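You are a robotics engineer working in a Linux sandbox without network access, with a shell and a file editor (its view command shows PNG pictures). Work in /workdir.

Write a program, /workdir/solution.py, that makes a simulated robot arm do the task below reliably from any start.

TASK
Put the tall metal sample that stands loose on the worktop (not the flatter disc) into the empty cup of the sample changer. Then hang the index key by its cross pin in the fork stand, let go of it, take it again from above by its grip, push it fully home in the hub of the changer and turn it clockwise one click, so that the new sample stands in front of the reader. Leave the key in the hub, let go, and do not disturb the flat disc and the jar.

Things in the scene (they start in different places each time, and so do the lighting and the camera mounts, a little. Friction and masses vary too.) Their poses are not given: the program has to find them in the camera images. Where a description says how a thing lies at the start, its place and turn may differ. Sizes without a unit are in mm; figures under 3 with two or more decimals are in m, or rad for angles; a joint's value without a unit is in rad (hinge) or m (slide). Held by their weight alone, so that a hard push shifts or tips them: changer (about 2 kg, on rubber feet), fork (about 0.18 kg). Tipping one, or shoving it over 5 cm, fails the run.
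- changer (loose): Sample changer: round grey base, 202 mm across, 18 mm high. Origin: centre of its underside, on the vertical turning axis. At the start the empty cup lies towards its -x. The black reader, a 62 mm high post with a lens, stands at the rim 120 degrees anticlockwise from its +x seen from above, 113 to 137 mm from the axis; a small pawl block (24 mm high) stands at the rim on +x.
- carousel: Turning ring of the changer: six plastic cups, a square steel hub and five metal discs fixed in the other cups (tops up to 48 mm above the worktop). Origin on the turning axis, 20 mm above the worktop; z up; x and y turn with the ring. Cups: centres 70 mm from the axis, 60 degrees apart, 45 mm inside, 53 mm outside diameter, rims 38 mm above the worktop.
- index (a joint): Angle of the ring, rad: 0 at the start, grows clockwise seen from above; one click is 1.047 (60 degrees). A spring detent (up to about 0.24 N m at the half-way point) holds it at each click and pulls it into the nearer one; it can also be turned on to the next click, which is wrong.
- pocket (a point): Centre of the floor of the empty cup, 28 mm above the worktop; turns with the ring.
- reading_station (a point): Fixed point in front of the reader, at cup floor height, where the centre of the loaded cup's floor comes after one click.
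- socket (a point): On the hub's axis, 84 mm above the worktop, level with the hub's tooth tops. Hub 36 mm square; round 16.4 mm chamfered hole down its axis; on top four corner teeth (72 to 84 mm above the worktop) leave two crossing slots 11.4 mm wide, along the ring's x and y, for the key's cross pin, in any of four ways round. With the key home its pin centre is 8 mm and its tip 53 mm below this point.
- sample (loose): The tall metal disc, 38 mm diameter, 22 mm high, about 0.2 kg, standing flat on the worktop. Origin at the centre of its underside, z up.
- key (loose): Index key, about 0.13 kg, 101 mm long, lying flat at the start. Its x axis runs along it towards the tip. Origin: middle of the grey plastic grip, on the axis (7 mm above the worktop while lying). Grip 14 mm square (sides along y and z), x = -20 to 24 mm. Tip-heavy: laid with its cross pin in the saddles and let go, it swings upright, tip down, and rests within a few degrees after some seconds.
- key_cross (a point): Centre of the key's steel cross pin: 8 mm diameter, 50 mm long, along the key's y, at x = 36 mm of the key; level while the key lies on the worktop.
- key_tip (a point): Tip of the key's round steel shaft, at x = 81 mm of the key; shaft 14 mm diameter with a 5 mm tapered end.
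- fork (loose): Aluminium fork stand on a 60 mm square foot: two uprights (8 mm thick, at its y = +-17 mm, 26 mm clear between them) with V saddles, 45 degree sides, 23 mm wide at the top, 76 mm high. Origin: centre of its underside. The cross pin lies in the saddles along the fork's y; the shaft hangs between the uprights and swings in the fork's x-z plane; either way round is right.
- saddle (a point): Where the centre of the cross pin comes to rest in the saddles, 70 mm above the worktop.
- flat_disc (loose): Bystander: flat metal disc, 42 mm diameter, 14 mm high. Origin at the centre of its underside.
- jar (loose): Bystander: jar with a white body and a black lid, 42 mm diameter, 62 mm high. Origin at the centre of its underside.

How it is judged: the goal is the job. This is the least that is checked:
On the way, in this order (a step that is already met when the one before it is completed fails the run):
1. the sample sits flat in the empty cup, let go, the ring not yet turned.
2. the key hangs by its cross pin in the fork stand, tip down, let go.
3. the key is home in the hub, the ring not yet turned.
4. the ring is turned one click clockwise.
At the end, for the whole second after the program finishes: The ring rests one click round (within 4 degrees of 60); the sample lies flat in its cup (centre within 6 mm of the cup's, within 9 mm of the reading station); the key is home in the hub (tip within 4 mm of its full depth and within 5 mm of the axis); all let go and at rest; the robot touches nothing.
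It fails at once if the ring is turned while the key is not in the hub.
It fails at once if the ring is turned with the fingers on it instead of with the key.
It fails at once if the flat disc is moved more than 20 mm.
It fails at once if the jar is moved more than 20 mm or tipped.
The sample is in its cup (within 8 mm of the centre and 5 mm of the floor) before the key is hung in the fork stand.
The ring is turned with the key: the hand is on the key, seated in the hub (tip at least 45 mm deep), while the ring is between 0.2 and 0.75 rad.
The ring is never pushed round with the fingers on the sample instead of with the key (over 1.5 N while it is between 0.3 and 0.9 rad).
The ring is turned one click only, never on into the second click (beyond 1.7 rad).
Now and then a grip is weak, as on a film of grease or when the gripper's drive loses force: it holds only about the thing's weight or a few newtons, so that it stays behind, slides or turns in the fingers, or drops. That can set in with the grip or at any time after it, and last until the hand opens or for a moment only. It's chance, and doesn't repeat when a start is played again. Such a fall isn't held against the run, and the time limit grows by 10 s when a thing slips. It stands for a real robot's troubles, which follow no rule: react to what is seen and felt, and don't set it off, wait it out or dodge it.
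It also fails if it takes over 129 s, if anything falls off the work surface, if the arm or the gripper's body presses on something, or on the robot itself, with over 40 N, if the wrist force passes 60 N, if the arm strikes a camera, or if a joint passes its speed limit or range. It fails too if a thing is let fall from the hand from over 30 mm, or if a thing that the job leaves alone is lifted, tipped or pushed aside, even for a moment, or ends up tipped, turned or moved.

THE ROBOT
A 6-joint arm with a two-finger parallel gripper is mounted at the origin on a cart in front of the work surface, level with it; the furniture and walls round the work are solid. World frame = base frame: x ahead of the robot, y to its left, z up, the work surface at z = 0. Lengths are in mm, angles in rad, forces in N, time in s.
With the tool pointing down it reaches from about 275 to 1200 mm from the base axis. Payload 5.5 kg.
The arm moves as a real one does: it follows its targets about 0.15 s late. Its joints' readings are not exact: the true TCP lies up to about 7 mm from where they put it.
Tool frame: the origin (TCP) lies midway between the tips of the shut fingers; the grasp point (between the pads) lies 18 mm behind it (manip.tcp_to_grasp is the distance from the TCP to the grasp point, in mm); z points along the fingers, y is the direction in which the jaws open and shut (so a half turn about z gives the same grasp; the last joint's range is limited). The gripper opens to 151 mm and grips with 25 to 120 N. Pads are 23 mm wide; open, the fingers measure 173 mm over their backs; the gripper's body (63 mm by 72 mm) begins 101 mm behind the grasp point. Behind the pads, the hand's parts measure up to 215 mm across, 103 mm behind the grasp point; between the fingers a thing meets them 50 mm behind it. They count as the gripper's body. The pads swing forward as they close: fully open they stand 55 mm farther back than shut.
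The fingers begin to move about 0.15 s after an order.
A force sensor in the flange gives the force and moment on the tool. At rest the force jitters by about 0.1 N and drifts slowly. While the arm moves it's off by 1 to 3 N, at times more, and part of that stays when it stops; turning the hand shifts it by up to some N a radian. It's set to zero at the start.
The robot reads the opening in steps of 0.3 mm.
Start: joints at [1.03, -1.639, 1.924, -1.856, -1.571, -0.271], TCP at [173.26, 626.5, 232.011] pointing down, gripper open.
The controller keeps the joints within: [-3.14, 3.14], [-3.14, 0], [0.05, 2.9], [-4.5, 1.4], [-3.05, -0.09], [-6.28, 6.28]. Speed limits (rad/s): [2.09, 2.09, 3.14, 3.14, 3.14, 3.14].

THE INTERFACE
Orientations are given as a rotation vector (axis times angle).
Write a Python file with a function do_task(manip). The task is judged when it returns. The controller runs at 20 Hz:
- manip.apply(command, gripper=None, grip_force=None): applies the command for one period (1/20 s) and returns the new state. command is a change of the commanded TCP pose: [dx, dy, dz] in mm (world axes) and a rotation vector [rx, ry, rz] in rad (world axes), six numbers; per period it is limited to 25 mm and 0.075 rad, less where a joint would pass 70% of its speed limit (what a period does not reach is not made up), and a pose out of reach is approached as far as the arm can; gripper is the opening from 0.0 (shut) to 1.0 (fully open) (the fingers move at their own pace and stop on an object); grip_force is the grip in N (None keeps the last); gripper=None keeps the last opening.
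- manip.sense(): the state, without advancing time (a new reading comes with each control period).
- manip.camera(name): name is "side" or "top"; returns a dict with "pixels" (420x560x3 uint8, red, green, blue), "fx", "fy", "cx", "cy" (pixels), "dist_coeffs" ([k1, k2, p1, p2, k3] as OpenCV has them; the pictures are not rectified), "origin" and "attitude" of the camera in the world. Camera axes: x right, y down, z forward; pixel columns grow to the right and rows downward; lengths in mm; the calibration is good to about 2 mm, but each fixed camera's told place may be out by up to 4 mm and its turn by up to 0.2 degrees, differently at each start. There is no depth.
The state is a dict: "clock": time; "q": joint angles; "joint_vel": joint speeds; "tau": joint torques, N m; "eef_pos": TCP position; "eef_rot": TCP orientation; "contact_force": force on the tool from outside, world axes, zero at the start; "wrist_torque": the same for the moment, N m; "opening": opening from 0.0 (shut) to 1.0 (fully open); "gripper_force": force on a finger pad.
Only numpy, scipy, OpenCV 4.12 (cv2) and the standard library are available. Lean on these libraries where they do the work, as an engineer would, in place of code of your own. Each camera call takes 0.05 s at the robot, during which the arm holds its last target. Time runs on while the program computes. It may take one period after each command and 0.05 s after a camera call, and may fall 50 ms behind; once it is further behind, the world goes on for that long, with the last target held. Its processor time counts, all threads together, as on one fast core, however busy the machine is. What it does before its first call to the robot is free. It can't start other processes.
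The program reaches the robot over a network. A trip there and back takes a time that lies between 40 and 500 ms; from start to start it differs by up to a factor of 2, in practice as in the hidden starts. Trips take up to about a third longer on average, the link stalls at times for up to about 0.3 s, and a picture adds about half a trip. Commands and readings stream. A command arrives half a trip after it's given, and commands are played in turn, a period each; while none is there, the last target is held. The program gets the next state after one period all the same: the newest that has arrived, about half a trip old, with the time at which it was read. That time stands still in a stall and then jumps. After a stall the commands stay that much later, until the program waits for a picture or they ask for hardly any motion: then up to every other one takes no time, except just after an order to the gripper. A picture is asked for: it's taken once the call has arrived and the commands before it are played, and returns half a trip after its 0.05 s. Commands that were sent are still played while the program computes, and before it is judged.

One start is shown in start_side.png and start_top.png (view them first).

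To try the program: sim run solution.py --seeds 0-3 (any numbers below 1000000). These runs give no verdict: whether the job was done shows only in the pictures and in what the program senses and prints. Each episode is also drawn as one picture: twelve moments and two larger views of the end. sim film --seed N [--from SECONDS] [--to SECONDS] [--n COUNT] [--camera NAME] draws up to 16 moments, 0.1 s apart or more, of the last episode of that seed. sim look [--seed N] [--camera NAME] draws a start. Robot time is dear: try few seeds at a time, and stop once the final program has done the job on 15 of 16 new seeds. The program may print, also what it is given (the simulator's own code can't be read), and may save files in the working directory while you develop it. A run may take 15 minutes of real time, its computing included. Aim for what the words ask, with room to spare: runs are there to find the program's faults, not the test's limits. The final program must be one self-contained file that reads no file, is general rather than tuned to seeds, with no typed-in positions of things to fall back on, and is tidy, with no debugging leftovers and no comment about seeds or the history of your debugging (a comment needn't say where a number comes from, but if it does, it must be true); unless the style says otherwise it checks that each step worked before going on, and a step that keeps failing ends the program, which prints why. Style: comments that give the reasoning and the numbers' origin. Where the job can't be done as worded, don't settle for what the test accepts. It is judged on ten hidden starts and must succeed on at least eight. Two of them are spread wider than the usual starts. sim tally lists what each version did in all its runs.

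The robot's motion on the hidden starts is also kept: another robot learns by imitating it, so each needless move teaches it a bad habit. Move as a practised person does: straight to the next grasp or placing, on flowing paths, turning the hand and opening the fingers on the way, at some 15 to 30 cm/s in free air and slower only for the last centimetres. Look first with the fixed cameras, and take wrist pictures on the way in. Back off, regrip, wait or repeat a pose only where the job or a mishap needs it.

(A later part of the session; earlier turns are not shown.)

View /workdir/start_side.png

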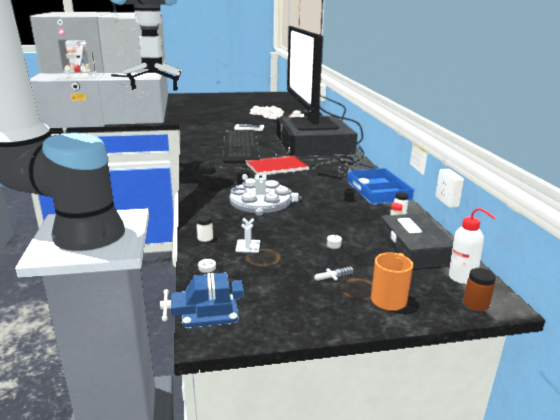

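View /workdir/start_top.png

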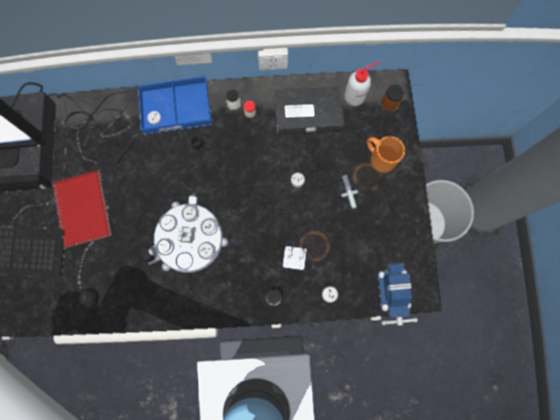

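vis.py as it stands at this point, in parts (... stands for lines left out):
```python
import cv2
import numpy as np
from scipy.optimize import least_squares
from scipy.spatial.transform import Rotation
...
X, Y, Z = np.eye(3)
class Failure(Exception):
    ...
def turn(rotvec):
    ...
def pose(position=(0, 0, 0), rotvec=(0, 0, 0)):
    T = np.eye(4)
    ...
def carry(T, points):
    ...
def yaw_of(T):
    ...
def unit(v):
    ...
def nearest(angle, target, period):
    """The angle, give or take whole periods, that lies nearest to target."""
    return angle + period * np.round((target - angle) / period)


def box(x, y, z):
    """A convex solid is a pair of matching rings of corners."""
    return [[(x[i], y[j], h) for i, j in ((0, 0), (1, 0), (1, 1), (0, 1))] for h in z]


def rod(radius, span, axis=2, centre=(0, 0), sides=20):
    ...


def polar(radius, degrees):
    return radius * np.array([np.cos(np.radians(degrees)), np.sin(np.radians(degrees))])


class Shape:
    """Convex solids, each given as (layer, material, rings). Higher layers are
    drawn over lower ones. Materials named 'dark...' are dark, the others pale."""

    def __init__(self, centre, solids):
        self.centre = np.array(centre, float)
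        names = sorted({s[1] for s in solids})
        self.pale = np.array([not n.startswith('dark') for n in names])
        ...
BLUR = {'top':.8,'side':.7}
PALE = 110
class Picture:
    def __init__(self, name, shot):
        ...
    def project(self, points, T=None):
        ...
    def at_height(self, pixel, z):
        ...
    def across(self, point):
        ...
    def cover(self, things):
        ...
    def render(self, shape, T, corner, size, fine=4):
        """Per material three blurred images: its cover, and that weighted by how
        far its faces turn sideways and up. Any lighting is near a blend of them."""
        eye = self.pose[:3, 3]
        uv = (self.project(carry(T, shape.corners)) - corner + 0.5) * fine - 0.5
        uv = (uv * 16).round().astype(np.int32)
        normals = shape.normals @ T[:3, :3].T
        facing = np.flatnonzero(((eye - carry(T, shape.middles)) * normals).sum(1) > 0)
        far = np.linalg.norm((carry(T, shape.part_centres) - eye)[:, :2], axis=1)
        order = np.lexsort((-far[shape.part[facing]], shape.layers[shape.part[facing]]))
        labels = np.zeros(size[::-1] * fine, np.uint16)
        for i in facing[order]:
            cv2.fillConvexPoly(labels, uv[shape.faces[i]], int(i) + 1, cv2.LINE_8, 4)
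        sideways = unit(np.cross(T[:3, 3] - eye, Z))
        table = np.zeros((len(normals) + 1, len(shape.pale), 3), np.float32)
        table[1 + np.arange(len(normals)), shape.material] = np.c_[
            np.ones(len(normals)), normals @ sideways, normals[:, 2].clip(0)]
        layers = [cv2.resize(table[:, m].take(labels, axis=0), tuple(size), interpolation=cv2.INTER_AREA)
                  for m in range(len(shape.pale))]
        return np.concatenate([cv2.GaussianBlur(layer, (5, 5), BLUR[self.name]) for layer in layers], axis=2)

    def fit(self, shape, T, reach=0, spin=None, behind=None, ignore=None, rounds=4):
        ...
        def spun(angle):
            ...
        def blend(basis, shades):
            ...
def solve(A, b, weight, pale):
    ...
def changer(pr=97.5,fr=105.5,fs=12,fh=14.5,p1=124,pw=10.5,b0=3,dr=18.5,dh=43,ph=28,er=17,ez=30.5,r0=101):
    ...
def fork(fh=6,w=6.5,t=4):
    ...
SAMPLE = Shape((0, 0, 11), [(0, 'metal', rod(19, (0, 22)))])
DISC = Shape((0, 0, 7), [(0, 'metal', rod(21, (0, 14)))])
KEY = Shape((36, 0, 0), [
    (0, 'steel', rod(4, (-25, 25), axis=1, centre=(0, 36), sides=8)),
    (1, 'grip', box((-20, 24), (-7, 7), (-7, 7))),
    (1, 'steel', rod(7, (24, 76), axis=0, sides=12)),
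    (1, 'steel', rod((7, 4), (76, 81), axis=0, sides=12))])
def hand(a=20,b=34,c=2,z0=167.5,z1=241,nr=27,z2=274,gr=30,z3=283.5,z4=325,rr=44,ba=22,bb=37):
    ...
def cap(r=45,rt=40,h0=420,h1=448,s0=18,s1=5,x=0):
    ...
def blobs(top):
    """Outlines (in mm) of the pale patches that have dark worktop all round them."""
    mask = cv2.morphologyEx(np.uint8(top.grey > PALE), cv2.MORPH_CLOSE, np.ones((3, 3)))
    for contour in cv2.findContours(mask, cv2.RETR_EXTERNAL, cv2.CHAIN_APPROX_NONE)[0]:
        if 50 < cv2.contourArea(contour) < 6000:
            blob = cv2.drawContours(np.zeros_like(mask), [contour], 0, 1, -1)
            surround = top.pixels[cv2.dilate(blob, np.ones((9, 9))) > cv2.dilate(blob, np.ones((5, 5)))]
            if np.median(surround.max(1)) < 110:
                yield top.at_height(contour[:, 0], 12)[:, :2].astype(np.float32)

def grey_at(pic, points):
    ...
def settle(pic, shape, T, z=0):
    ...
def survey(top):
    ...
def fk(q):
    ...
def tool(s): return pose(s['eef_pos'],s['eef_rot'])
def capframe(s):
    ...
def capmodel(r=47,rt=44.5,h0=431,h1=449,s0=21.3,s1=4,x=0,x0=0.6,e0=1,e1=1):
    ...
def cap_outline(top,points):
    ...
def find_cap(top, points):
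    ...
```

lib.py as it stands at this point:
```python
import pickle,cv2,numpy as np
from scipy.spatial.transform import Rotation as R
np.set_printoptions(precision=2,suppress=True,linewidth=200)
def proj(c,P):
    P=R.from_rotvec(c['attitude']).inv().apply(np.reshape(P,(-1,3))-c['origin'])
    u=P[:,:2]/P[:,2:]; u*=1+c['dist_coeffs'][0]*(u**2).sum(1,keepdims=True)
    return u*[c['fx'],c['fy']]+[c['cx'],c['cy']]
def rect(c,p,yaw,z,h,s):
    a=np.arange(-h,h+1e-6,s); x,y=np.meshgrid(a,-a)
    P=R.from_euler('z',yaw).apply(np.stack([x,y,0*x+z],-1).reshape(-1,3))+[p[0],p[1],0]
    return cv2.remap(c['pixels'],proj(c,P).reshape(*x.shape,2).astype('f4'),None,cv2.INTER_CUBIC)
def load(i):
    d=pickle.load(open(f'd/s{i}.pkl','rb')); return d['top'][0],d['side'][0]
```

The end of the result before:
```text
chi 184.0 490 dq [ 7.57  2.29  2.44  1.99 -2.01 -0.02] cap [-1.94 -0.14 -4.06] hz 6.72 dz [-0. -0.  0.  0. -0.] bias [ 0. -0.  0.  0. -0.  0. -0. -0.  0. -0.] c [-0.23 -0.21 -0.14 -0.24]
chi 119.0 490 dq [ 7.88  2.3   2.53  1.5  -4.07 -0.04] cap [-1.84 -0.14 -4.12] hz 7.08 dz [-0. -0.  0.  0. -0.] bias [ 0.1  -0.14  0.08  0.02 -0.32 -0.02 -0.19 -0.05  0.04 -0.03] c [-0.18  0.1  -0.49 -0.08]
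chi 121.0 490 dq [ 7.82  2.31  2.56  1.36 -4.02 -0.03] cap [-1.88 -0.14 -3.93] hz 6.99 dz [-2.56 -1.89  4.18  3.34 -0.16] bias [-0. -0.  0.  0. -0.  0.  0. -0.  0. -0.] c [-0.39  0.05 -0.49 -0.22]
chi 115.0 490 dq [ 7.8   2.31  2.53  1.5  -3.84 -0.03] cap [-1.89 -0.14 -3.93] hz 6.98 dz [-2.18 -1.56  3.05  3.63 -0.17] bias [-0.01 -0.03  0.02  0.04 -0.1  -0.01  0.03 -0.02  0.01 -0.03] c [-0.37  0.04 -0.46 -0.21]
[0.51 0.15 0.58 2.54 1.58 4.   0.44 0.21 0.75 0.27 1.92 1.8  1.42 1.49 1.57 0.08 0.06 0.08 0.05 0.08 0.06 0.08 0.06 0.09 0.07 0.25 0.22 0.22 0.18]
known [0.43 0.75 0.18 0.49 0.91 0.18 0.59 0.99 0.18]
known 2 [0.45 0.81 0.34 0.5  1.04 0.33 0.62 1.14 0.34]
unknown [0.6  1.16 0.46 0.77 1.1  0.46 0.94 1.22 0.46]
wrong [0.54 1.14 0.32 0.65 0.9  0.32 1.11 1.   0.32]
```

```bash
cd /workdir; sed -i 's/\[.5\]\*4/[1e-3]*4/' a7.py; python3 a7.py | sed -n 3p
cat > solution.py <<'E'
"""Load the sample, stand the key up in the fork, and index the changer with it.

Units are mm, rad, N and s. Poses are 4x4 matrices in the robot's base frame.

The cup leaves 3.5 mm of play and the hub 1.2 mm, while the arm's readings and
the cameras' told poses are each out by several mm. Feeling for the place is
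no way out: the arm is stiff (about 30 N/mm against the worktop) and forces are
reported up to 0.7 s after the command. So the work is done by sight. Things are
located by matching rendered models to the pictures, the arm's own wrist is
located in the same pictures, and one least-squares adjustment ties cameras, arm
and things together to about 1 mm. Force and opening serve as checks.
"""
import cv2
import numpy as np
from scipy.optimize import least_squares
from scipy.spatial.transform import Rotation

cv2.setNumThreads(1)
X, Y, Z = np.eye(3)


class Failure(Exception):
    """The job cannot go on; the message says why."""


class Mishap(Exception):
    """A step went wrong in a way that another try may mend."""


# ------------------------------------------------------------------ geometry

def turn(rotvec):
    return cv2.Rodrigues(np.asarray(rotvec, float))[0]


def pose(position=(0, 0, 0), rotvec=(0, 0, 0)):
    T = np.eye(4)
    T[:3, :3], T[:3, 3] = turn(rotvec), position
    return T


def carry(T, points):
    return np.asarray(points, float) @ T[:3, :3].T + T[:3, 3]


def spun(T, point, rotvec):
    """T turned about a point, both given in world axes."""
    return pose(point, rotvec) @ pose(-point) @ T


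def yaw_of(T):
    return np.arctan2(T[1, 0], T[0, 0])


def unit(v):
    return v / np.linalg.norm(v)


def nearest(angle, target, period):
    """The angle, give or take whole periods, that lies nearest to target."""
    return angle + period * np.round((target - angle) / period)


def polar(radius, degrees):
    return radius * np.array([np.cos(np.radians(degrees)), np.sin(np.radians(degrees))])


def box(x, y, z):
    """A convex solid is a pair of matching rings of corners."""
    return [[(x[i], y[j], h) for i, j in ((0, 0), (1, 0), (1, 1), (0, 1))] for h in z]


def rod(radius, span, axis=2, centre=(0, 0), sides=20):
    rings = [np.c_[centre + polar(r, np.arange(sides) * 360 / sides).T, np.full(sides, h)]
             for r, h in zip(np.broadcast_to(radius, 2), span)]
    return np.roll(rings, axis + 1, axis=2)


class Shape:
    """Convex solids, each given as (layer, material, rings). Higher layers are
    drawn over lower ones. Materials named 'dark...' are dark, the others pale."""

    def __init__(self, centre, solids):
        self.centre = np.array(centre, float)
        names = sorted({s[1] for s in solids})
        self.pale = np.array([not n.startswith('dark') for n in names])
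        self.layers = np.array([s[0] for s in solids])
        self.solids = [np.concatenate(s[2]).astype(float) for s in solids]
        self.corners = np.concatenate(self.solids)
        self.faces, rows, first = [], [], 0
        for part, points in enumerate(self.solids):
            n = len(points) // 2
            walls = [[i, (i + 1) % n, n + (i + 1) % n, n + i] for i in range(n)]
            for face in walls + [list(range(n)), list(range(n, 2 * n))]:
                p = points[face]
                normal = unit(np.cross(p[1] - p[0], p[2] - p[0]))
                normal *= np.sign(normal @ (p.mean(0) - points.mean(0)))
                self.faces.append(first + np.array(face))
                rows.append([*p.mean(0), *normal, part, names.index(solids[part][1])])
            first += len(points)
        rows = np.array(rows)
        self.middles, self.normals = rows[:, :3], rows[:, 3:6]
        self.part, self.material = rows[:, 6:].T.astype(int)
        self.part_centres = np.array([points.mean(0) for points in self.solids])


# Sizes are from the task sheet; those it leaves out (feet, pawl, plate, fixed
# discs, fork plates, hand and wrist) were measured in the cameras' pictures.
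HUB = [(5, 'hub', box((-18, 18), (-18, 18), (28, 72))),
       *[(6, 'hub', box((5.7 * i, 18 * i), (5.7 * j, 18 * j), (72, 84))) for i in (-1, 1) for j in (-1, 1)]]
CHANGER = Shape((0, 0, 20), [
    *[(0, 'base', rod(12, (0, 14.5), centre=polar(105.5, a), sides=10)) for a in (30, 150, 270)],
    (1, 'base', rod(101, (3, 18), sides=48)),
    (2, 'plate', rod(97.5, (20, 28), sides=48)),
    (2, 'plate', box((100, 124), (-10.5, 10.5), (0, 24))),
    *[(3, 'cup', rod(26.5, (28, 38), centre=polar(70, a))) for a in range(0, 360, 60)],
    (4, 'plate', rod(17, (30, 30.5), centre=polar(70, 180))),
    *[(4, 'plate', rod(18.5, (38, 43), centre=polar(70, a), sides=14)) for a in (0, 60, 120, 240, 300)],
    *HUB])
FORK = Shape((0, 0, 6), [
    (0, 'foot', box((-30, 30), (-30, 30), (0, 6))),
    *[(1, 'post', box((-6.5, 6.5), (y - 4, y + 4), (6, 64))) for y in (-17, 17)],
    *[(2, 'post', [[(0, v, 64.3), (11.5 * s, v, 76), (15.5 * s, v, 72), (4 * s, v, 60.3)] for v in (y - 4, y + 4)])
      for y in (-17, 17) for s in (-1, 1)]])
SAMPLE = Shape((0, 0, 11), [(0, 'metal', rod(19, (0, 22)))])
DISC = Shape((0, 0, 7), [(0, 'metal', rod(21, (0, 14)))])
JAR = Shape((0, 0, 31), [(0, 'jar', rod(21, (0, 62)))])
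KEY = Shape((36, 0, 0), [
    (0, 'steel', rod(4, (-25, 25), axis=1, centre=(0, 36), sides=8)),
    (1, 'grip', box((-20, 24), (-7, 7), (-7, 7))),
    (1, 'steel', rod(7, (24, 76), axis=0, sides=12)),
    (1, 'steel', rod((7, 4), (76, 81), axis=0, sides=12))])
SHAPES = {'changer': CHANGER, 'fork': FORK, 'sample': SAMPLE, 'disc': DISC, 'key': KEY}
POCKET, SADDLE, PIN, TIP = (-70, 0, 28), (0, 0, 70), (36, 0, 0), (81, 0, 0)

# The arm's two markers. For the side camera: the gripper's pale housing and the
# wrist ring, in the tool frame. For the top camera, from which the wrist hides
# the hand: the two rims of the wrist's slanted blue cap, above the TCP.
HAND = Shape((0, 0, -212), [
    (0, 'dark', box((-22, 22), (-37, 37), (-174.5, -162.5))),
    (1, 'body', [[(x * i, y * j, h) for i, j, flip in ((1, 1, 1), (-1, 1, -1), (-1, -1, 1), (1, -1, -1))
                  for x, y in ((20, 32), (18, 34))[::flip]] for h in (-174.5, -248)]),
    (2, 'dark', rod(27, (-248, -281))),
    (3, 'dark neck', rod(30, (-281, -290.5))),
    (4, 'ring', rod(44, (-290.5, -332), sides=24)),
    (5, 'dark', rod(44, (-332, -340), sides=24))])
CAP = np.array([(x + r * c, r * s, z - slant * c)
                for r, x, z, slant in ((47, -1.3, 427, 21.3), (44.5, -1.9, 445, 4))
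                for c, s in polar(1, np.arange(0, 360, 10)).T])


def pad_setback(opening):
    """How far the fingertips stand behind the TCP. They ride on 80 mm links,
    which gives the task sheet's 55 mm at the full opening."""
    return 80 - np.sqrt(80 ** 2 - (opening / 2) ** 2)


def fingers(opening):
    """The pads and the links behind them, as hulls in the tool frame."""
    a, tip = opening / 2, -pad_setback(opening)
    return [np.concatenate(solid) for s in (-1, 1) for solid in (
        box((-11.5, 11.5), (s * a, s * (a + 11)), (tip, tip - 45)),
        box((-27, 27), (s * a, s * (a + 36)), (tip - 48, -175)))]


# -------------------------------------------------------------------- vision

PALE = 110  # the worktop reads 40 to 80 in its darkest channel, the things 130 to 255
BLUR = {'top': 0.8, 'side': 0.7}  # px, fitted to the pictures' edges


def solve_shades(A, b, weight, pale):
    """Weighted least squares whose last columns are shades, three per material.
    These are drawn towards usual values, lest a thin part's shading stand in
    for a shift."""
    free = np.zeros(A.shape[1] - 3 * len(pale))
    usual = np.r_[free, np.where(pale[:, None], (150, 0, 70), (30, 0, 0)).ravel()]
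    firmness = np.r_[free + 1, np.tile((0.3, 3, 1), len(pale))]
    Aw = (A * weight[:, None]).astype(float)
    return np.linalg.solve(Aw.T @ A + np.diag(firmness), Aw.T @ b + firmness * usual)


class Fit:
    """A fitted pose; match is the share of the model that shows where it should,
    gain is how much better it explains the picture than the background does."""

    def __init__(self, T, match=0.0, gain=0.0):
        self.pose, self.match, self.gain = T, match, gain


class Picture:
    def __init__(self, name, shot):
        self.name, self.pixels = name, shot['pixels']
        # The darkest channel keeps the metal and loses coloured clutter and stains.
        self.grey = np.float32(np.minimum.reduce(cv2.split(self.pixels)))
        self.focal = np.array([shot['fx'], shot['fy']])
        self.middle = np.array([shot['cx'], shot['cy']])
        self.distortion = np.asarray(shot['dist_coeffs'], float)
        self.told = self.pose = pose(shot['origin'], shot['attitude'])

    def project(self, points, camera=None):
        T = self.pose if camera is None else camera
        p = (np.asarray(points, float) - T[:3, 3]) @ T[:3, :3]
        x, y = p[..., 0] / p[..., 2], p[..., 1] / p[..., 2]
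        k1, k2, p1, p2, k3 = self.distortion
        r = x * x + y * y
        k = 1 + r * (k1 + r * (k2 + r * k3))
        return np.stack([x * k + 2 * p1 * x * y + p2 * (r + 2 * x * x),
                         y * k + 2 * p2 * x * y + p1 * (r + 2 * y * y)], -1) * self.focal + self.middle

    def slope(self, point):
        """Pixels per mm that a point moves along each world axis (2x3)."""
        return (self.project(point + np.eye(3)) - self.project(point)).T

    def at_height(self, pixels, z):
        """Where the rays through pixels meet the level z."""
        flat = (np.reshape(pixels, (-1, 1, 2)) - self.middle) / self.focal
        flat = cv2.undistortPoints(flat, np.eye(3), self.distortion)[:, 0]
        rays = np.c_[flat, np.ones(len(flat))] @ self.pose[:3, :3].T
        return self.pose[:3, 3] + rays * (z - self.pose[2, 3]) / rays[:, 2:]

    def grey_at(self, points):
        uv = np.float32(self.project(points))
        return cv2.remap(self.grey, uv.reshape(-1, *uv.shape[-2:]), None, cv2.INTER_LINEAR).reshape(uv.shape[:-1])

    def cover(self, bodies, margin=2):
        """Mask of the pixels that the given (hulls, pose) pairs may touch."""
        mask = np.zeros(self.grey.shape, np.uint8)
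        for hulls, T in bodies:
            for hull in hulls:
                cv2.fillConvexPoly(mask, cv2.convexHull(np.int32(self.project(carry(T, hull)).round())), 1)
        return cv2.dilate(mask, np.ones((2 * margin + 1,) * 2)) > 0

    def render(self, shape, T, corner, size, fine=4):
        """Per material three blurred images: its cover, and that weighted by how
        far its faces turn sideways and up. Any lighting is near a blend of them."""
        eye = self.pose[:3, 3]
        uv = (self.project(carry(T, shape.corners)) - corner + 0.5) * fine - 0.5
        uv = np.int32((uv * 16).round())
        normals = shape.normals @ T[:3, :3].T
        facing = np.flatnonzero(((eye - carry(T, shape.middles)) * normals).sum(1) > 0)
        far = np.linalg.norm((carry(T, shape.part_centres) - eye)[:, :2], axis=1)
        order = np.lexsort((-far[shape.part[facing]], shape.layers[shape.part[facing]]))
        labels = np.zeros(size[::-1] * fine, np.uint16)
        for i in facing[order]:
            cv2.fillConvexPoly(labels, uv[shape.faces[i]], int(i) + 1, cv2.LINE_8, 4)
        sideways = unit(np.cross(T[:3, 3] - eye, Z))
        table = np.zeros((len(shape.pale), len(normals) + 1, 3), np.float32)
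        table[shape.material, 1 + np.arange(len(normals))] = np.c_[
            np.ones(len(normals)), normals @ sideways, normals[:, 2].clip(0)]
        layers = [cv2.resize(t.take(labels, axis=0), tuple(size), interpolation=cv2.INTER_AREA) for t in table]
        return np.concatenate([cv2.GaussianBlur(layer, (5, 5), BLUR[self.name]) for layer in layers], axis=2)

    def fit(self, shape, T, reach=0, spin=None, shift=True, behind=None, ignore=None, rounds=4):
        """Shift a shape across the line of sight, and turn it about the axis spin,
        until its rendering matches the picture. A coarse search first tries up to
        reach pixels each way. behind is a grey picture without the shape (default:
        bare worktop); ignore masks pixels that belong to something else."""
        T = T.copy()
        uv = self.project(carry(T, shape.corners))
        corner = np.maximum(uv.min(0) - reach - 4, 0).astype(int)
        size = np.minimum(uv.max(0) + reach + 6, self.grey.shape[::-1]).astype(int) - corner
        if size.min() < 2 * reach + 6:
            return Fit(T)
        window = np.s_[corner[1]:corner[1] + size[1], corner[0]:corner[0] + size[0]]
        seen = self.grey[window]
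        if behind is None:
            back = np.full_like(seen, np.median(seen[seen <= max(PALE - 20, seen.min())]))
        else:
            back = behind[window]
        weight = valid = np.ones_like(seen) if ignore is None else np.float32(~ignore[window])
        across = np.linalg.pinv(self.slope(carry(T, shape.centre)))
        is_pale, was_pale = (np.clip((g - PALE) / 25, -1, 1) for g in (seen, back))
        sign = np.float32(np.where(shape.pale, 1, -1))
        if reach:
            cover = self.render(shape, T, corner, size, 2)[reach:-reach, reach:-reach, ::3]
            votes = (cv2.matchTemplate(is_pale * valid, cover @ sign, cv2.TM_CCORR)
                     - cv2.matchTemplate(is_pale * was_pale * valid, cover.sum(2), cv2.TM_CCORR))
            T[:3, 3] += across @ (np.array(cv2.minMaxLoc(votes)[3]) - reach)
        # The turn that moves the farthest corner by 2 mm, under a pixel.
        nudge = 2 / np.linalg.norm(shape.corners - shape.centre, axis=1).max()

        def over_back(basis, shades):
            return basis @ shades - basis[..., ::3].sum(2) * back

        for _ in range(rounds):
            basis = self.render(shape, T, corner, size)
            cover, centre = basis[..., ::3].sum(2), carry(T, shape.centre)
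            near = (cv2.dilate(cover, np.ones((3, 3))) > 0.03) & (valid > 0)
            if near.sum() < 20:
                return Fit(T)
            wanted = (seen - (1 - cover) * back)[near]
            shades = np.float32(solve_shades(basis[near], wanted, weight[near], shape.pale))
            error = seen - back - over_back(basis, shades)
            weight = valid / (1 + (error / 40) ** 2)  # shadows and markings count less
            slopes = [shift * (back * np.gradient(cover, axis=a) - np.gradient(basis @ shades, axis=a)) for a in (1, 0)]
            if spin is not None:
                ahead, astern = (self.render(shape, spun(T, centre, spin * nudge * a), corner, size) for a in (0.5, -0.5))
                slopes.append(over_back(ahead - astern, shades))
            change = solve_shades(np.c_[np.stack(slopes, -1)[near], basis[near]], wanted, weight[near], shape.pale)
            if spin is not None:
                T = spun(T, centre, spin * nudge * np.clip(change[2], -2, 2))
            T[:3, 3] += across @ np.clip(change[:2], -1, 1)
        drawn = basis[..., ::3] @ sign
        telling = valid * (np.abs(drawn) > 0.6) * (drawn * was_pale < 0)
        match = (telling * (drawn * is_pale > 0)).sum() / max(telling.sum(), 12)
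        gain = (valid * (np.log1p(((seen - back) / 40) ** 2) - np.log1p((error / 40) ** 2))).sum()
        return Fit(T, float(match), float(gain))

    def cap_shift(self, points):
        """Pixel offset of the blue cap from its predicted outline, or None."""
        uv = self.project(points)
        hull = uv[cv2.convexHull(np.float32(uv), returnPoints=False)[:, 0]]
        sides = np.roll(hull, -1, axis=0) - hull
        normals = sides[:, ::-1] * (1, -1) / np.linalg.norm(sides, axis=1, keepdims=True)
        tint = np.float32(self.pixels[..., 2]) - self.pixels[..., 0]
        steps, shift = np.arange(-7, 7.1, 0.25), np.zeros(2)
        for _ in range(2):
            probes = (hull + sides / 2 + shift)[:, None] + normals[:, None] * steps[:, None]
            profile = cv2.remap(tint, np.float32(probes), None, cv2.INTER_LINEAR)
            fall = cv2.GaussianBlur(-np.diff(profile), (7, 1), 0)
            offset = steps[fall.argmax(1)] + 0.125 + normals @ shift
            clear = (profile[:, 0] > 40) & (profile[:, -1] < 25)  # blue inside only
            if clear.mean() < 0.45:
                return None
            shift = least_squares(lambda d: (normals @ d - offset)[clear], shift, loss='cauchy', f_scale=0.5).x
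        return shift


def pale_patches(top):
    """Outlines (in mm) of the pale patches that have dark worktop all round them."""
    mask = cv2.morphologyEx(np.uint8(top.grey > PALE), cv2.MORPH_CLOSE, np.ones((3, 3)))
    for contour in cv2.findContours(mask, cv2.RETR_EXTERNAL, cv2.CHAIN_APPROX_NONE)[0]:
        if 50 < cv2.contourArea(contour) < 6000:
            patch = cv2.drawContours(np.zeros_like(mask), [contour], 0, 1, -1)
            surround = top.pixels[cv2.dilate(patch, np.ones((9, 9))) > cv2.dilate(patch, np.ones((5, 5)))]
            if np.median(surround.max(1)) < PALE:
                yield np.float32(top.at_height(contour[:, 0], 12)[:, :2])


def rough_poses(top):
    """Tell the things apart by the size and fill of their outlines from above.
    Blur makes an outline some 3 mm wider than the thing."""
    found = {name: [] for name in ('changer', 'fork', 'disc', 'key')}
    for outline in pale_patches(top):
        centre, sides, angle = cv2.minAreaRect(outline)
        short, long = sorted(sides)
        area = cv2.contourArea(outline)
        fill = area / (short * long)
        if 33 < short and long < 52 and fill > 0.72:
            found['disc'].append((area, pose([*centre, 0])))
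        elif 57 < short and long < 74 and fill > 0.8:
            found['fork'].append((fill, pose([*centre, 0], Z * np.radians(angle))))
        elif 36 < short < 70 and 80 < long < 110 and fill < 0.5:
            m = cv2.moments(outline)
            yaw = np.arctan2(2 * m['mu11'], m['mu20'] - m['mu02']) / 2
            for way in (yaw, yaw + np.pi):  # the pin lies off centre, towards the brighter tip
                T = pose([m['m10'] / m['m00'], m['m01'] / m['m00'], 7], Z * way) @ pose(-33 * X)
                fit = top.fit(KEY, T, reach=2, spin=Z, rounds=3)
                found['key'].append((fit.gain, T))
        elif 190 < short < 235 and long < 265:
            rim = least_squares(lambda c: np.linalg.norm(outline - c, axis=1) - 101, centre, loss='cauchy', f_scale=2)
            grey = top.grey_at(np.c_[rim.x + polar(115, np.arange(360)).T, np.full(360, 20)])
            # Beyond the rim only the pawl (0 degrees) and the three feet are pale.
            score = sum(w * np.roll(grey, -a - d) for a, w in ((0, 2), (30, 1), (150, 1), (270, 1)) for d in range(-4, 5))
            found['changer'].append((-np.median(np.abs(rim.fun)), pose([*rim.x, 0], Z * np.radians(score.argmax()))))
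    for name, candidates in found.items():
        if len(candidates) < 1 + (name == 'disc'):
            raise Failure(f'the top camera does not show the {name}' + 's' * (name == 'disc'))
        candidates.sort(key=lambda c: -c[0])
    # The sample is the smaller round thing, by a sixth in area.
    return {'changer': found['changer'][0][1], 'fork': found['fork'][0][1], 'sample': found['disc'][1][1],
            'disc': found['disc'][0][1], 'key': found['key'][0][1]}


def find_jars(top, side):
    """Poses of jars: black from above, and from the side white under a black lid."""
    grid = np.stack(np.meshgrid(np.arange(260, 900, 6), np.arange(-600, 600, 6), [0]), -1)[:, :, 0]

    def pale(picture, x, z):
        return np.float32(picture.grey_at(grid + (x, -15 * (picture is side), z)) > PALE + 20)

    score = (sum(pale(side, x, 40) - pale(side, x, 60) - pale(top, x, 62) for x in (-13, 0, 13))
             + sum(pale(side, x, z) for x in (-13, 13) for z in (6, 17, 28)) / 2)
    score = cv2.blur(score, (1, 3))
    peaks = np.uint8((score >= cv2.dilate(score, np.ones((21, 7)))) & (score > 3.9))
    centres = cv2.connectedComponentsWithStats(cv2.dilate(peaks, np.ones((3, 3))))[3][1:]
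    return [pose(grid[round(v), round(u)]) for u, v in centres]


def coloured_clutter(top):
    """Points on the strongly coloured things (vice, mug, tray), taken as 100 mm high."""
    vivid = np.maximum.reduce(cv2.split(top.pixels)) - top.grey > 45
    v, u = np.nonzero(cv2.morphologyEx(np.uint8(vivid), cv2.MORPH_OPEN, np.ones((5, 5)))[::3, ::3])
    return top.at_height(np.c_[u, v] * 3, 50) + 50 * Z


# --------------------------------------------------------------- calibration

# Link lengths of a UR10e (Denavit-Hartenberg d, a, alpha), which reproduce the
# reported TCP to 0.5 mm with a tool 282.3 mm long.
LINKS = ((180.7, 0, np.pi / 2), (0, -612.7, 0), (0, -571.55, 0),
         (174.15, 0, np.pi / 2), (119.85, 0, -np.pi / 2), (116.55 + 282.3, 0, 0))
# This arm's joint zero errors (mrad), from marker pictures and touches on the
# worktop. They are only the first guess: every look at the wrist revises them.
JOINT_ZEROS = (7.6, 2.3, 2.5, 1.5, -3.8, 0)
# Seen from above, bright tops and dim walls make a thing's fit act as if it
# stood higher or lower by this much; found by comparing the two cameras.
SEEN_HIGH = {'changer': -2.0, 'fork': -1.5, 'sample': 4.0, 'disc': 3.5, 'key': 0.0}


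def down(position, yaw):
    """The tool pointing down, its x axis along yaw, its jaws across that."""
    return pose(position, Z * yaw) @ pose(rotvec=X * np.pi)


def joints_for(position, yaw):
    """Inverse kinematics for the tool pointing down, elbow up."""
    (base, *_), (_, upper, _), (_, fore, _), (offset, *_), (wrist, *_), (tool, *_) = LINKS
    radius = np.hypot(*position[:2])
    q1 = np.arctan2(position[1], position[0]) - np.arcsin(offset / radius)
    out, up = np.sqrt(radius ** 2 - offset ** 2) - wrist, position[2] + tool - base
    q3 = np.arccos(np.clip((out ** 2 + up ** 2 - upper ** 2 - fore ** 2) / (2 * upper * fore), -1, 1))
    q2 = -np.arctan2(up, out) - np.arctan2(-fore * np.sin(q3), -upper - fore * np.cos(q3))
    return np.array([q1, q2, q3, -np.pi / 2 - q2 - q3, -np.pi / 2, q1 - yaw])


def joint_slopes(q, point):
    """Shift of a point on the hand, and turn of the hand, per mrad of each joint."""
    T, axes, origins = pose(rotvec=Z * np.pi), [], []
    for angle, (d, a, alpha) in zip(q, LINKS):
        axes.append(T[:3, 2])
        origins.append(T[:3, 3])
        T = T @ pose(d * Z, angle * Z) @ pose(a * X, alpha * X)
    return np.cross(axes, point - np.array(origins)).T / 1000, np.transpose(axes) / 1000


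class Calibration:
    """Linear least squares for the small errors: six joint zeros, a shift and a
    turn for each camera, and x, y for each thing on the worktop."""
    CAMERA = {'top': 6, 'side': 12}

    def __init__(self):
        self.prior = np.r_[JOINT_ZEROS, np.zeros(12 + 2 * len(SHAPES))]
        # Camera spreads are about half the task sheet's bounds (4 mm, 3.5 mrad).
        self.spread = np.r_[[1.5] * 6, ([2.0] * 3 + [1.6] * 3) * 2, [100] * 2 * len(SHAPES)]
        self.errors, self.rows = self.prior, []

    @staticmethod
    def columns(name):
        i = 18 + 2 * list(SHAPES).index(name)
        return slice(i, i + 2)

    def sighting(self, picture, point, pixel, columns, slopes):
        """A point, nominally here and moved by slopes times the errors in
        columns, was seen at pixel."""
        G, first = picture.slope(point), self.CAMERA[picture.name]
        row = np.zeros((2, len(self.prior)))
        row[:, first:first + 3] = -G
        row[:, first + 3:first + 6] = -G @ np.cross(np.eye(3), point - picture.told[:3, 3]).T / 1000
        row[:, columns] = G @ slopes
        self.rows.append(np.c_[row, pixel - picture.project(point, picture.told)])
        data = np.concatenate(self.rows) / 0.13  # px, the scatter of a good fit
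        A, b, weight = data[:, :-1], data[:, -1], 1
        for _ in range(4):  # reweighted, so that a bad fit counts for little
            self.errors = np.linalg.solve((A.T * weight) @ A + np.diag(self.spread ** -2),
                                          (A.T * weight) @ b + self.prior / self.spread ** 2)
            weight = 1 / (1 + ((A @ self.errors - b) / 2.5) ** 2)

    def aim(self, picture):
        """Give a picture the camera's corrected pose."""
        error, eye = self.errors[self.CAMERA[picture.name]:], picture.told[:3, 3]
        picture.pose = pose(error[:3]) @ spun(picture.told, eye, error[3:6] / 1000)
        return picture

    def arm_error(self, q, point):
        return [slopes @ self.errors[:6] for slopes in joint_slopes(q, point)]

    def true_tool(self, state):
        shift, twist = self.arm_error(state['q'], state['eef_pos'])
        return pose(shift) @ spun(pose(state['eef_pos'], state['eef_rot']), state['eef_pos'], twist)


# -------------------------------------------------------------------- motion

PERIOD = 0.05
FAST, RISE, NEAR = 280, 180, 50  # mm/s across, up or down, and for the last centimetre
TURN_RATE = 1.2  # rad/s; with the base's own rate this keeps the last joint under 70 %


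class Arm:
    """Streams smooth paths. Places are true ones, (x, y, z, yaw) of the tool
    pointing down; the command is what the arm must read to be there, as
    (x, y, z, tilt about x, tilt about y, yaw)."""

    def __init__(self, manip, calibration):
        self.manip, self.calibration = manip, calibration
        self.state = manip.sense()
        self.command = np.r_[self.state['eef_pos'], 0, 0, self.state['q'][0] - self.state['q'][5]]
        self.home = self.place

    def correction(self, position, yaw):
        return np.concatenate(self.calibration.arm_error(joints_for(position, yaw), position))

    def place_of(self, command):
        return (command + self.correction(command[:3], command[5]))[[0, 1, 2, 5]]

    @property
    def place(self):
        return self.place_of(self.command)

    @property
    def opening(self):
        return self.state['opening'] * 151

    def yaw_for(self, yaw, period=np.pi):
        """The nearest equivalent yaw, kept well inside the last joint's range."""
        return nearest(yaw, np.clip(self.command[5], -2.2, 2.2), period)

    def send(self, command, opening=None, force=None):
        old, new = (turn([*c[3:5], 0]) @ turn(Z * c[5]) for c in (self.command, command))
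        step = np.r_[(command - self.command)[:3], Rotation.from_matrix(new @ old.T).as_rotvec()]
        self.state = self.manip.apply(step, gripper=None if opening is None else opening / 151, grip_force=force)
        self.command = command

    def hold(self, seconds, opening=None, force=None):
        for _ in range(round(seconds / PERIOD)):
            self.send(self.command, opening, force)
            opening = force = None

    def move(self, legs, blend=0.45, opening=None, until=None):
        """Follow legs of (place, speed). Averaging the path over blend seconds
        rounds its corners and eases its ends. When until() comes true the arm
        brakes and the result is False."""
        knots, times = [self.command], [0]
        for place, speed in legs:
            knots.append(np.r_[place[:3], 0, 0, place[3]] - self.correction(np.array(place[:3]), place[3]))
            change = knots[-1] - knots[-2]
            times.append(times[-1] + max(np.linalg.norm(change[:3]) / speed, abs(change[5]) / TURN_RATE, 1e-3))
        window = np.hanning(round(blend / PERIOD) + 2)[1:-1]
        clock = np.arange(2 - len(window), np.ceil(times[-1] / PERIOD) + len(window)) * PERIOD
        path = np.transpose([np.convolve(np.interp(clock, times, axis), window / window.sum(), 'valid')
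                             for axis in np.transpose(knots)])
        for command in path:
            step = command - self.command
            self.send(command, opening)
            opening = None
            if until and until():
                for share in (0.6, 0.3) * bool(np.linalg.norm(step[:3]) > 4):
                    self.send(self.command + share * step)
                return False
        return True

    def shoot(self, *names):
        """Pictures, once the arm has caught up with its target."""
        self.hold(0.25)
        pictures = [self.calibration.aim(Picture(name, self.manip.camera(name))) for name in names]
        self.state = self.manip.sense()
        return pictures


# ------------------------------------------------------------------- the job

def lifted(place, z):
    return np.r_[place[:2], z, place[3]]


class Job:
    def __init__(self, manip):
        self.calibration = Calibration()
        self.arm = Arm(manip, self.calibration)
        top, side = (Picture(name, manip.camera(name)) for name in ('top', 'side'))
        self.survey(top, side)

    # ---- seeing

    def where(self, name):
        return pose([*self.calibration.errors[Calibration.columns(name)], 0]) @ self.nominal[name]

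    def bodies(self, *names):
        return [(SHAPES[name].solids, self.where(name)) for name in names]

    def survey(self, top, side):
        """Locate every thing in the two first pictures."""
        self.nominal = rough_poses(top)
        calibration = self.calibration

        def record(picture, name, fit, high=0):
            centre = SHAPES[name].centre
            calibration.sighting(picture, carry(self.nominal[name], centre) + high * Z,
                                 picture.project(carry(fit.pose, centre)), Calibration.columns(name), np.eye(3, 2))

        for name, shape in SHAPES.items():
            T = self.nominal[name]
            fit = top.fit(shape, T, reach=2, spin=None if shape in (SAMPLE, DISC) else Z,
                          ignore=top.cover(self.bodies(*set(SHAPES) - {name})))
            self.nominal[name] = pose(T[:3, 3], Z * yaw_of(fit.pose))
            record(top, name, fit, SEEN_HIGH[name])
        for name, shape in SHAPES.items():  # the changer first, as it is found from farthest off
            ignore = calibration.aim(side).cover(self.bodies(*set(SHAPES) - {name}))
            # From above the fork's square foot leaves two ways for its uprights to stand.
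            ways = [pose(), pose(rotvec=Z * np.pi / 2)] if shape is FORK else [pose()]
            fit, way = max(((side.fit(shape, self.where(name) @ way, reach=6 if shape is CHANGER else 2, ignore=ignore), way)
                            for way in ways), key=lambda pair: pair[0].gain)
            self.nominal[name] = self.nominal[name] @ way
            if fit.match > (0.7 if shape in (KEY, CHANGER) else 0.9):  # else it is partly hidden
                record(side, name, fit)
        self.jars = find_jars(calibration.aim(top), calibration.aim(side))
        self.clutter = coloured_clutter(top)
        self.first_top, self.first_side = top, side
        self.on_worktop = set(SHAPES)

    def background(self):
        """The side view without the arm, and without the things that have been taken."""
        side = self.calibration.aim(self.first_side)
        gone = side.cover(self.bodies(*set(SHAPES) - self.on_worktop))
        gone &= ~side.cover(self.bodies(*self.on_worktop), 0)
        return np.where(gone, np.median(side.grey[side.cover(self.bodies('key'), 8)]), side.grey)

    def look(self, *names):
        """Take pictures and use the wrist in them to improve the calibration."""
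        pictures = self.arm.shoot(*names)
        q, told = self.arm.state['q'], pose(self.arm.state['eef_pos'], self.arm.state['eef_rot'])
        for picture in pictures:
            T = self.calibration.true_tool(self.arm.state)
            self.calibration.aim(picture)
            if picture.name == 'side':
                local = HAND.centre
                fit = picture.fit(HAND, T, reach=5, behind=self.first_side.grey, rounds=3)
                pixel = picture.project(carry(fit.pose, local)) if fit.match > 0.8 else None
            else:
                cap = carry(pose(rotvec=-Z * q[5]) @ pose(rotvec=X * np.pi), CAP)  # it does not turn with the hand
                local, shift = cap.mean(0), picture.cap_shift(carry(T, cap))
                pixel = None if shift is None else picture.project(carry(T, local)) + shift
            if pixel is not None:
                point = carry(told, local)
                self.calibration.sighting(picture, point, pixel, slice(0, 6), joint_slopes(q, point)[0])
        return [self.calibration.aim(picture) for picture in pictures]

    def see_held(self, side, shape, held, spread, pivots=(0,)):
        """Correct held, a thing's pose in the tool frame, from a side picture. The
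        picture gives two of three shifts; spread says how far each tool axis may be out."""
        tool = self.calibration.true_tool(self.arm.state)
        options = dict(behind=self.background(), ignore=side.cover([(fingers(self.arm.opening), tool)], 1))
        axis, pads = tool[:3, 1], carry(tool, -6 * Z)
        starts = [spun(tool @ held, pads, axis * angle) for angle in pivots]
        start = max(starts, key=lambda T: side.fit(shape, T, reach=4, rounds=1, **options).gain)
        fit = side.fit(shape, start, reach=4, spin=axis if len(pivots) > 1 else None, **options)
        centre = carry(start, shape.centre)
        G = side.slope(centre) @ tool[:3, :3] * spread
        miss = side.project(carry(fit.pose, shape.centre)) - side.project(centre)
        shift = spread * np.linalg.solve(G.T @ G + 0.25 ** 2 * np.eye(3), G.T @ miss)
        T = pose(centre + tool[:3, :3] @ shift - carry(fit.pose, shape.centre)) @ fit.pose
        print('HELD', fit.match, fit.gain, miss, shift)
        return np.linalg.inv(tool) @ T

    # ---- planning

    def obstacles(self, *leave_out):
        """Points on everything that stands on the worktop."""
        points = [carry(self.where(name), SHAPES[name].corners) for name in self.on_worktop - set(leave_out)]
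        reader = carry(self.where('changer'), rod(20, (0, 62), centre=polar(125, 120))[1])
        return np.concatenate(points + [carry(T, JAR.corners) for T in self.jars] + [reader, self.clutter])

    def route(self, goal, below=0, radius=55, floor=0):
        """Legs up, across and down to goal. The load hangs below the TCP and
        reaches out to radius; the way across clears what stands near it."""
        start = self.arm.place
        way, points = (goal - start)[:2], self.obstacles()
        along = np.clip((points[:, :2] - start[:2]) @ way / max(way @ way, 1), 0, 1)
        near = np.linalg.norm(points[:, :2] - start[:2] - along[:, None] * way, axis=1) < radius
        # 62 mm is the jar, wherever it may be; the blend cuts 20 mm off a corner.
        level = max(points[near, 2].max(initial=62) + below + 25, floor, goal[2])
        legs = [(lifted(start, level), RISE)] if start[2] < level else []
        middle = (start + lifted(goal, level)) / 2
        if np.hypot(*middle[:2]) < 380:  # keep out from the base, where its joint would race
            legs.append((np.r_[380 * unit(middle[:2]), max(middle[2], level), middle[3]], FAST))
        return legs + [(lifted(goal, level), FAST), (goal, RISE)]

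    def free_yaw(self, name, opening):
        """The turn of the hand that leaves its fingers most room round a thing,
        and, where there is room enough, lies nearest to the turn the cup needs."""
        T, points = self.where(name), self.obstacles(name)
        points = points[np.linalg.norm((points - T[:3, 3])[:, :2], axis=1) < 150]
        half = np.where(points[:, 2:] > 45, (27, opening / 2 + 36), (12, opening / 2 + 14))
        best = self.arm.yaw_for(yaw_of(self.where('changer')))

        def worth(yaw):
            local = np.abs((points - T[:3, 3]) @ turn(Z * yaw))[:, :2]
            room = np.linalg.norm((local - half).clip(0), axis=1).min(initial=18)
            return room - 2 * abs(yaw - best)

        return max(best + np.linspace(-np.pi / 2, np.pi / 2, 25), key=worth)

    # ---- steps

    def descend(self, goal):
        """The last centimetre of an approach, slowly."""
        return [(goal + (0, 0, 10, 0), RISE), (goal, NEAR)]

    def grip(self, name, force):
        """Close on a thing; returns its pose in the tool frame, as a function,
        since later looks improve what is known of both."""
        self.arm.hold(0.45, opening=0, force=force)
        command = self.arm.command

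        def held():
            place = self.arm.place_of(command)
            T = np.linalg.inv(down(place[:3], place[3])) @ self.where(name)
            T[1, 3] = 0  # the jaws have centred it
            return T

        self.on_worktop.discard(name)
        return held

    def load_sample(self):
        arm = self.arm
        grasp = np.r_[self.where('sample')[:2, 3], 11.5 - pad_setback(38), self.free_yaw('sample', 58)]
        arm.move(self.route(grasp + (0, 0, 10, 0)) + [(grasp, NEAR)], opening=58)
        held = self.grip('sample', 25)
        yaw = arm.yaw_for(yaw_of(self.where('changer')))

        def over_pocket(held, height):
            return np.r_[carry(self.where('changer'), POCKET) + height * Z - carry(down((0, 0, 0), yaw), held[:3, 3]), yaw]

        arm.move(self.route(over_pocket(held(), 32), below=10, radius=45))
        _, side = self.look('top', 'side')
        seen = self.see_held(side, SAMPLE, held(), np.array([1, 0.3, 3]))
        print('sample', held()[:3, 3], seen[:3, 3], arm.opening)
        arm.move([(over_pocket(seen, 14), 70), (over_pocket(seen, 1), 35)], blend=0.3)
        arm.hold(0.1)
        arm.hold(0.35, opening=52)

    def hang_key(self):
        arm = self.arm

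        def grasp():
            T = self.where('key')
            return np.r_[carry(T, 2 * X)[:2], 2.5, arm.yaw_for(yaw_of(T))]

        arm.move(self.route(grasp() + (0, 0, 25, 0)))
        arm.hold(0.05, opening=36)
        self.look('top', 'side')
        arm.move([(grasp() + (0, 0, 8, 0), 80), (grasp(), 40)], blend=0.3)
        held = self.grip('key', 40)
        yaw = arm.yaw_for(yaw_of(self.where('fork')))

        def over_saddle(held, height):
            return np.r_[carry(self.where('fork'), SADDLE) + height * Z - carry(down((0, 0, 0), yaw) @ held, PIN), yaw]

        arm.move(self.route(over_saddle(held(), 25), below=65, radius=90))
        _, side = self.look('top', 'side')
        seen = self.see_held(side, KEY, held(), np.array([2, 0.3, 2]), np.array([0, -.3, .3]))
        print('key', carry(held(), PIN), carry(seen, PIN), seen[:3, 0], arm.opening)
        arm.move([(over_saddle(seen, 10), 70), (over_saddle(seen, 1), 35)], blend=0.3)
        arm.hold(0.1)
        arm.hold(0.35, opening=44)

    def index(self):
        arm = self.arm
        fork = self.where('fork')
        yaw = nearest(yaw_of(fork) + np.pi / 2, arm.place[3] * 0.9, np.pi)
        hover = np.r_[fork[:2, 3], 145, yaw]
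        arm.move([(lifted(arm.place, 145), RISE), (hover, FAST)])
        for _ in range(5):
            side, = self.look('side')
            fork = self.where('fork')
            T = fork @ pose((0, 0, 106), Y * np.pi / 2)
            options = dict(behind=self.background(), ignore=side.cover(self.bodies('fork'), 1), shift=False)
            fit = max((side.fit(KEY, spun(T, carry(fork, SADDLE), fork[:3, 1] * a), rounds=1, **options) for a in np.arange(-1, 1.01, .1)), key=lambda f: f.gain)
            fit = side.fit(KEY, fit.pose, spin=fork[:3, 1], **options)
            print('swing', arm.state['clock'], np.degrees(np.arcsin(fit.pose[:3, 0] @ fork[:3, 0])), fit.match, fit.gain)
        grasp = np.r_[fork[:2, 3], 92, yaw]
        arm.move(self.descend(grasp))
        arm.hold(0.45, opening=0, force=25)
        held = np.linalg.inv(down(grasp[:3], yaw)) @ T
        yaw = arm.yaw_for(yaw_of(self.where('changer')), np.pi / 2)

        def over_socket(held, height):
            return np.r_[carry(self.where('changer'), (84 + height) * Z) - carry(down((0, 0, 0), yaw) @ held, TIP), yaw]

        arm.move(self.route(over_socket(held, 12), below=75, radius=45))
        _, side = self.look('top', 'side')
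        seen = self.see_held(side, KEY, held, np.array([0.3, 0.3, 5]))
        print('key', carry(held, TIP), carry(seen, TIP), arm.opening)
        rest = arm.state['contact_force']
        arm.move([(over_socket(seen, -10), 30), (over_socket(seen, -40), 50), (over_socket(seen, -51.5), 30)], blend=0.3,
                 until=lambda: np.linalg.norm(arm.state['contact_force'] - rest) > 12)
        arm.move([(over_socket(seen, -56), 1.5)], blend=0.1, until=lambda: arm.state['contact_force'][2] - rest[2] > 3)
        touch = arm.place_of(np.r_[arm.state['eef_pos'], arm.command[3:]])
        print('home', touch - over_socket(seen, -53))
        arm.move([(touch + (0, 0, 0.5, 0), 20)], blend=0.1)
        arm.hold(0.1, opening=0, force=60)
        arm.move([(arm.place - (0, 0, 0, np.radians(64)), 20)], blend=0.5)
        arm.hold(0.3)
        arm.hold(0.35, opening=44)
        arm.move([(lifted(arm.place, 180), RISE)])
        self.look('top', 'side')


def do_task(manip):
    try:
        job = Job(manip)
        job.load_sample()
        job.hang_key()
        job.index()
    except Failure as failure:
        print('Stopped:', failure)
E
cat > wrap.py <<'E'

import pickle as _pk, time as _t
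np.set_printoptions(precision=2,suppress=True,linewidth=200)
_real=do_task
class _M:
    def __init__(s,m): s.m=m;s.log=[];s.pics=[];s.tcp_to_grasp=18;s.g=None;s.f=None
    def sense(s): return s.m.sense()
    def save(s): _pk.dump(dict(log=s.log,pics=s.pics),open('/workdir/d/r_%d.pkl'%s.id,'wb'))
    def apply(s,c,gripper=None,grip_force=None):
        if gripper is not None: s.g=gripper
        if grip_force is not None: s.f=grip_force
        gripper=_hook(s,gripper)
        st=s.m.apply(c,gripper=gripper,grip_force=grip_force); s.log.append(dict(st,c=np.array(c),g=s.g,f=s.f))
        if np.linalg.norm(st['contact_force'])>30 and len(s.log)%3==0: s.save()
        return st
    def camera(s,n):
        p=s.m.camera(n)
        if not s.pics: s.id=int(p['origin'][0]*1000); print('ID',s.id)
        s.pics.append((n,p,s.m.sense(),len(s.log))); return p
def _hook(s,g): return g
def do_task(m):
    w=_M(m)
    try: _real(w)
    finally: w.save()
E
cat > run.sh <<'E'
cat solution.py wrap.py $2 > dev.py; sim run dev.py --seeds $1 > o.txt; cat o.txt
python3 - <<'P'
import re,os
for s,h in re.findall(r'seed (\d+): [^\n]*\n(?:(?!seed \d+:).)*?ID (\d+)',open('o.txt').read(),re.S):
    if os.path.exists(f'd/r_{h}.pkl'): os.rename(f'd/r_{h}.pkl',f'd/run{s}.pkl')
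P
E
cat > a8.py <<'E'
from lib import *
from solution import *
import time
class M:
    def __init__(s,i): s.d=pickle.load(open(f'd/s{i}.pkl','rb'))
    def sense(s): return s.d['s']
    def camera(s,n): return s.d[n][0]
for i in range(20):
    t=time.process_time();j=Job(M(i));t=time.process_time()-t
    print(i,round(t,2),[np.round(np.degrees(yaw_of(j.where(n)))).item() for n in ('changer','fork','key')],[T[:2,3].tolist() for T in j.jars],len(j.calibration.rows),round(np.degrees(j.free_yaw('sample',58))),len(j.clutter))
print(joints_for(j.arm.state['eef_pos'],j.arm.command[5]),j.arm.state['q'])
E
OMP_NUM_THREADS=1 python3 a8.py
```

```text
chi 123.0 490 dq [ 8.08  2.32  2.61  1.04 -3.68 -0.04] cap [-1.87 -0.14 -4.07] hz 7.04 dz [-2.95 -2.46  3.39  2.45 -1.03] bias [-0. -0.  0.  0. -0.  0.  0. -0.  0. -0.] c [-0. -0. -0. -0.]
0 0.34 [-34.0, 13.0, 107.0] [[440.0, -408.0], [440.0, -234.0], [884.0, -120.0], [500.0, 42.0], [836.0, 72.0], [698.0, 78.0], [680.0, 186.0], [878.0, 222.0], [632.0, 258.0], [638.0, 348.0]] 10 146 1365
1 0.33 [5.0, 161.0, -134.0] [[410.0, -306.0], [890.0, -120.0], [512.0, -114.0], [704.0, -66.0], [728.0, 186.0], [872.0, 222.0], [668.0, 342.0], [608.0, 336.0], [632.0, 336.0]] 10 5 1034
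2 0.31 [-28.0, 155.0, -66.0] [[428.0, -354.0], [416.0, -156.0], [890.0, -120.0], [620.0, 24.0], [680.0, 204.0], [878.0, 228.0], [536.0, 336.0], [596.0, 372.0]] 10 152 1498
3 0.32 [31.0, 175.0, -121.0] [[434.0, -324.0], [386.0, -240.0], [662.0, -168.0], [884.0, -120.0], [872.0, 222.0], [560.0, 252.0], [410.0, 306.0], [482.0, 348.0], [518.0, 336.0]] 9 31 1119
4 0.3 [-30.0, 161.0, 132.0] [[470.0, -360.0], [422.0, -222.0], [884.0, -126.0], [632.0, 36.0], [530.0, 336.0], [644.0, 348.0], [590.0, 372.0]] 10 150 1014
5 0.32 [-15.0, 154.0, 99.0] [[506.0, -474.0], [422.0, -192.0], [884.0, -120.0], [686.0, -48.0], [446.0, 144.0], [692.0, 150.0], [614.0, 336.0]] 10 -15 1016
6 0.3 [-9.0, 171.0, -79.0] [[416.0, -138.0], [890.0, -120.0], [632.0, -24.0], [668.0, 132.0], [626.0, 264.0], [590.0, 336.0], [632.0, 360.0]] 9 59 1072
7 0.32 [-19.0, 19.0, -129.0] [[464.0, -378.0], [434.0, -282.0], [884.0, -114.0], [458.0, -96.0], [464.0, -60.0], [680.0, -42.0], [560.0, 234.0], [500.0, 288.0], [530.0, 330.0]] 10 161 1081
8 0.31 [19.0, 174.0, 150.0] [[332.0, -246.0], [410.0, -120.0], [890.0, -120.0], [626.0, -114.0], [872.0, 216.0], [554.0, 240.0], [428.0, 276.0], [494.0, 318.0]] 9 -41 1008
9 0.31 [19.0, 24.0, 72.0] [[332.0, -276.0], [362.0, -252.0], [884.0, -120.0], [422.0, -72.0], [632.0, -48.0], [620.0, 198.0], [872.0, 222.0], [488.0, 234.0], [548.0, 252.0], [560.0, 336.0]] 10 19 1072
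10 0.32 [-25.0, 19.0, -94.0] [[524.0, -276.0], [434.0, -210.0], [884.0, -120.0], [656.0, -24.0], [692.0, 222.0], [872.0, 222.0], [644.0, 276.0], [668.0, 354.0]] 10 155 2199
11 0.3 [-33.0, 158.0, 84.0] [[338.0, -264.0], [416.0, -240.0], [884.0, -120.0], [572.0, -84.0], [416.0, -54.0], [374.0, 186.0], [398.0, 216.0], [872.0, 222.0], [512.0, 240.0], [458.0, 306.0]] 9 147 1431
12 0.3 [-23.0, 158.0, -100.0] [[434.0, -330.0], [464.0, -168.0], [884.0, -120.0], [602.0, -78.0], [698.0, 6.0], [686.0, 210.0], [638.0, 264.0], [668.0, 360.0]] 10 157 1042
13 0.33 [-17.0, 151.0, 17.0] [[482.0, -288.0], [452.0, -210.0], [884.0, -120.0], [680.0, -48.0], [692.0, 66.0], [656.0, 192.0], [872.0, 222.0], [614.0, 240.0], [572.0, 336.0], [608.0, 342.0], [644.0, 342.0]] 10 163 1107
14 0.31 [25.0, 12.0, -99.0] [[416.0, -288.0], [884.0, -114.0], [680.0, -60.0], [872.0, 228.0], [710.0, 300.0], [632.0, 360.0]] 10 17 3320
15 0.32 [-32.0, 171.0, 51.0] [[410.0, -234.0], [884.0, -120.0], [464.0, -108.0], [638.0, -42.0], [596.0, 240.0], [548.0, 318.0], [584.0, 342.0]] 10 148 1042
16 0.33 [-11.0, 21.0, 172.0] [[458.0, -426.0], [368.0, -288.0], [668.0, -132.0], [890.0, -120.0], [416.0, -102.0], [704.0, 66.0], [662.0, 192.0], [620.0, 222.0]] 10 -11 1053
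17 0.33 [-9.0, 6.0, 139.0] [[416.0, -390.0], [428.0, -252.0], [884.0, -120.0], [680.0, -42.0], [482.0, 60.0], [692.0, 198.0], [872.0, 228.0], [626.0, 360.0]] 10 -9 1061
18 0.31 [-29.0, 4.0, -77.0] [[416.0, -258.0], [890.0, -120.0], [650.0, -42.0], [464.0, -24.0], [716.0, 96.0], [686.0, 204.0], [872.0, 228.0], [638.0, 258.0], [650.0, 354.0], [620.0, 360.0]] 9 151 952
19 0.31 [-30.0, -178.0, 112.0] [[446.0, -324.0], [452.0, -234.0], [890.0, -120.0], [704.0, -48.0], [692.0, 198.0], [872.0, 222.0], [548.0, 336.0], [614.0, 378.0], [680.0, 360.0]] 9 150 1022
[ 1.03 -1.64  1.93 -1.86 -1.57 -0.27] [ 1.03 -1.64  1.92 -1.86 -1.57 -0.27]
```

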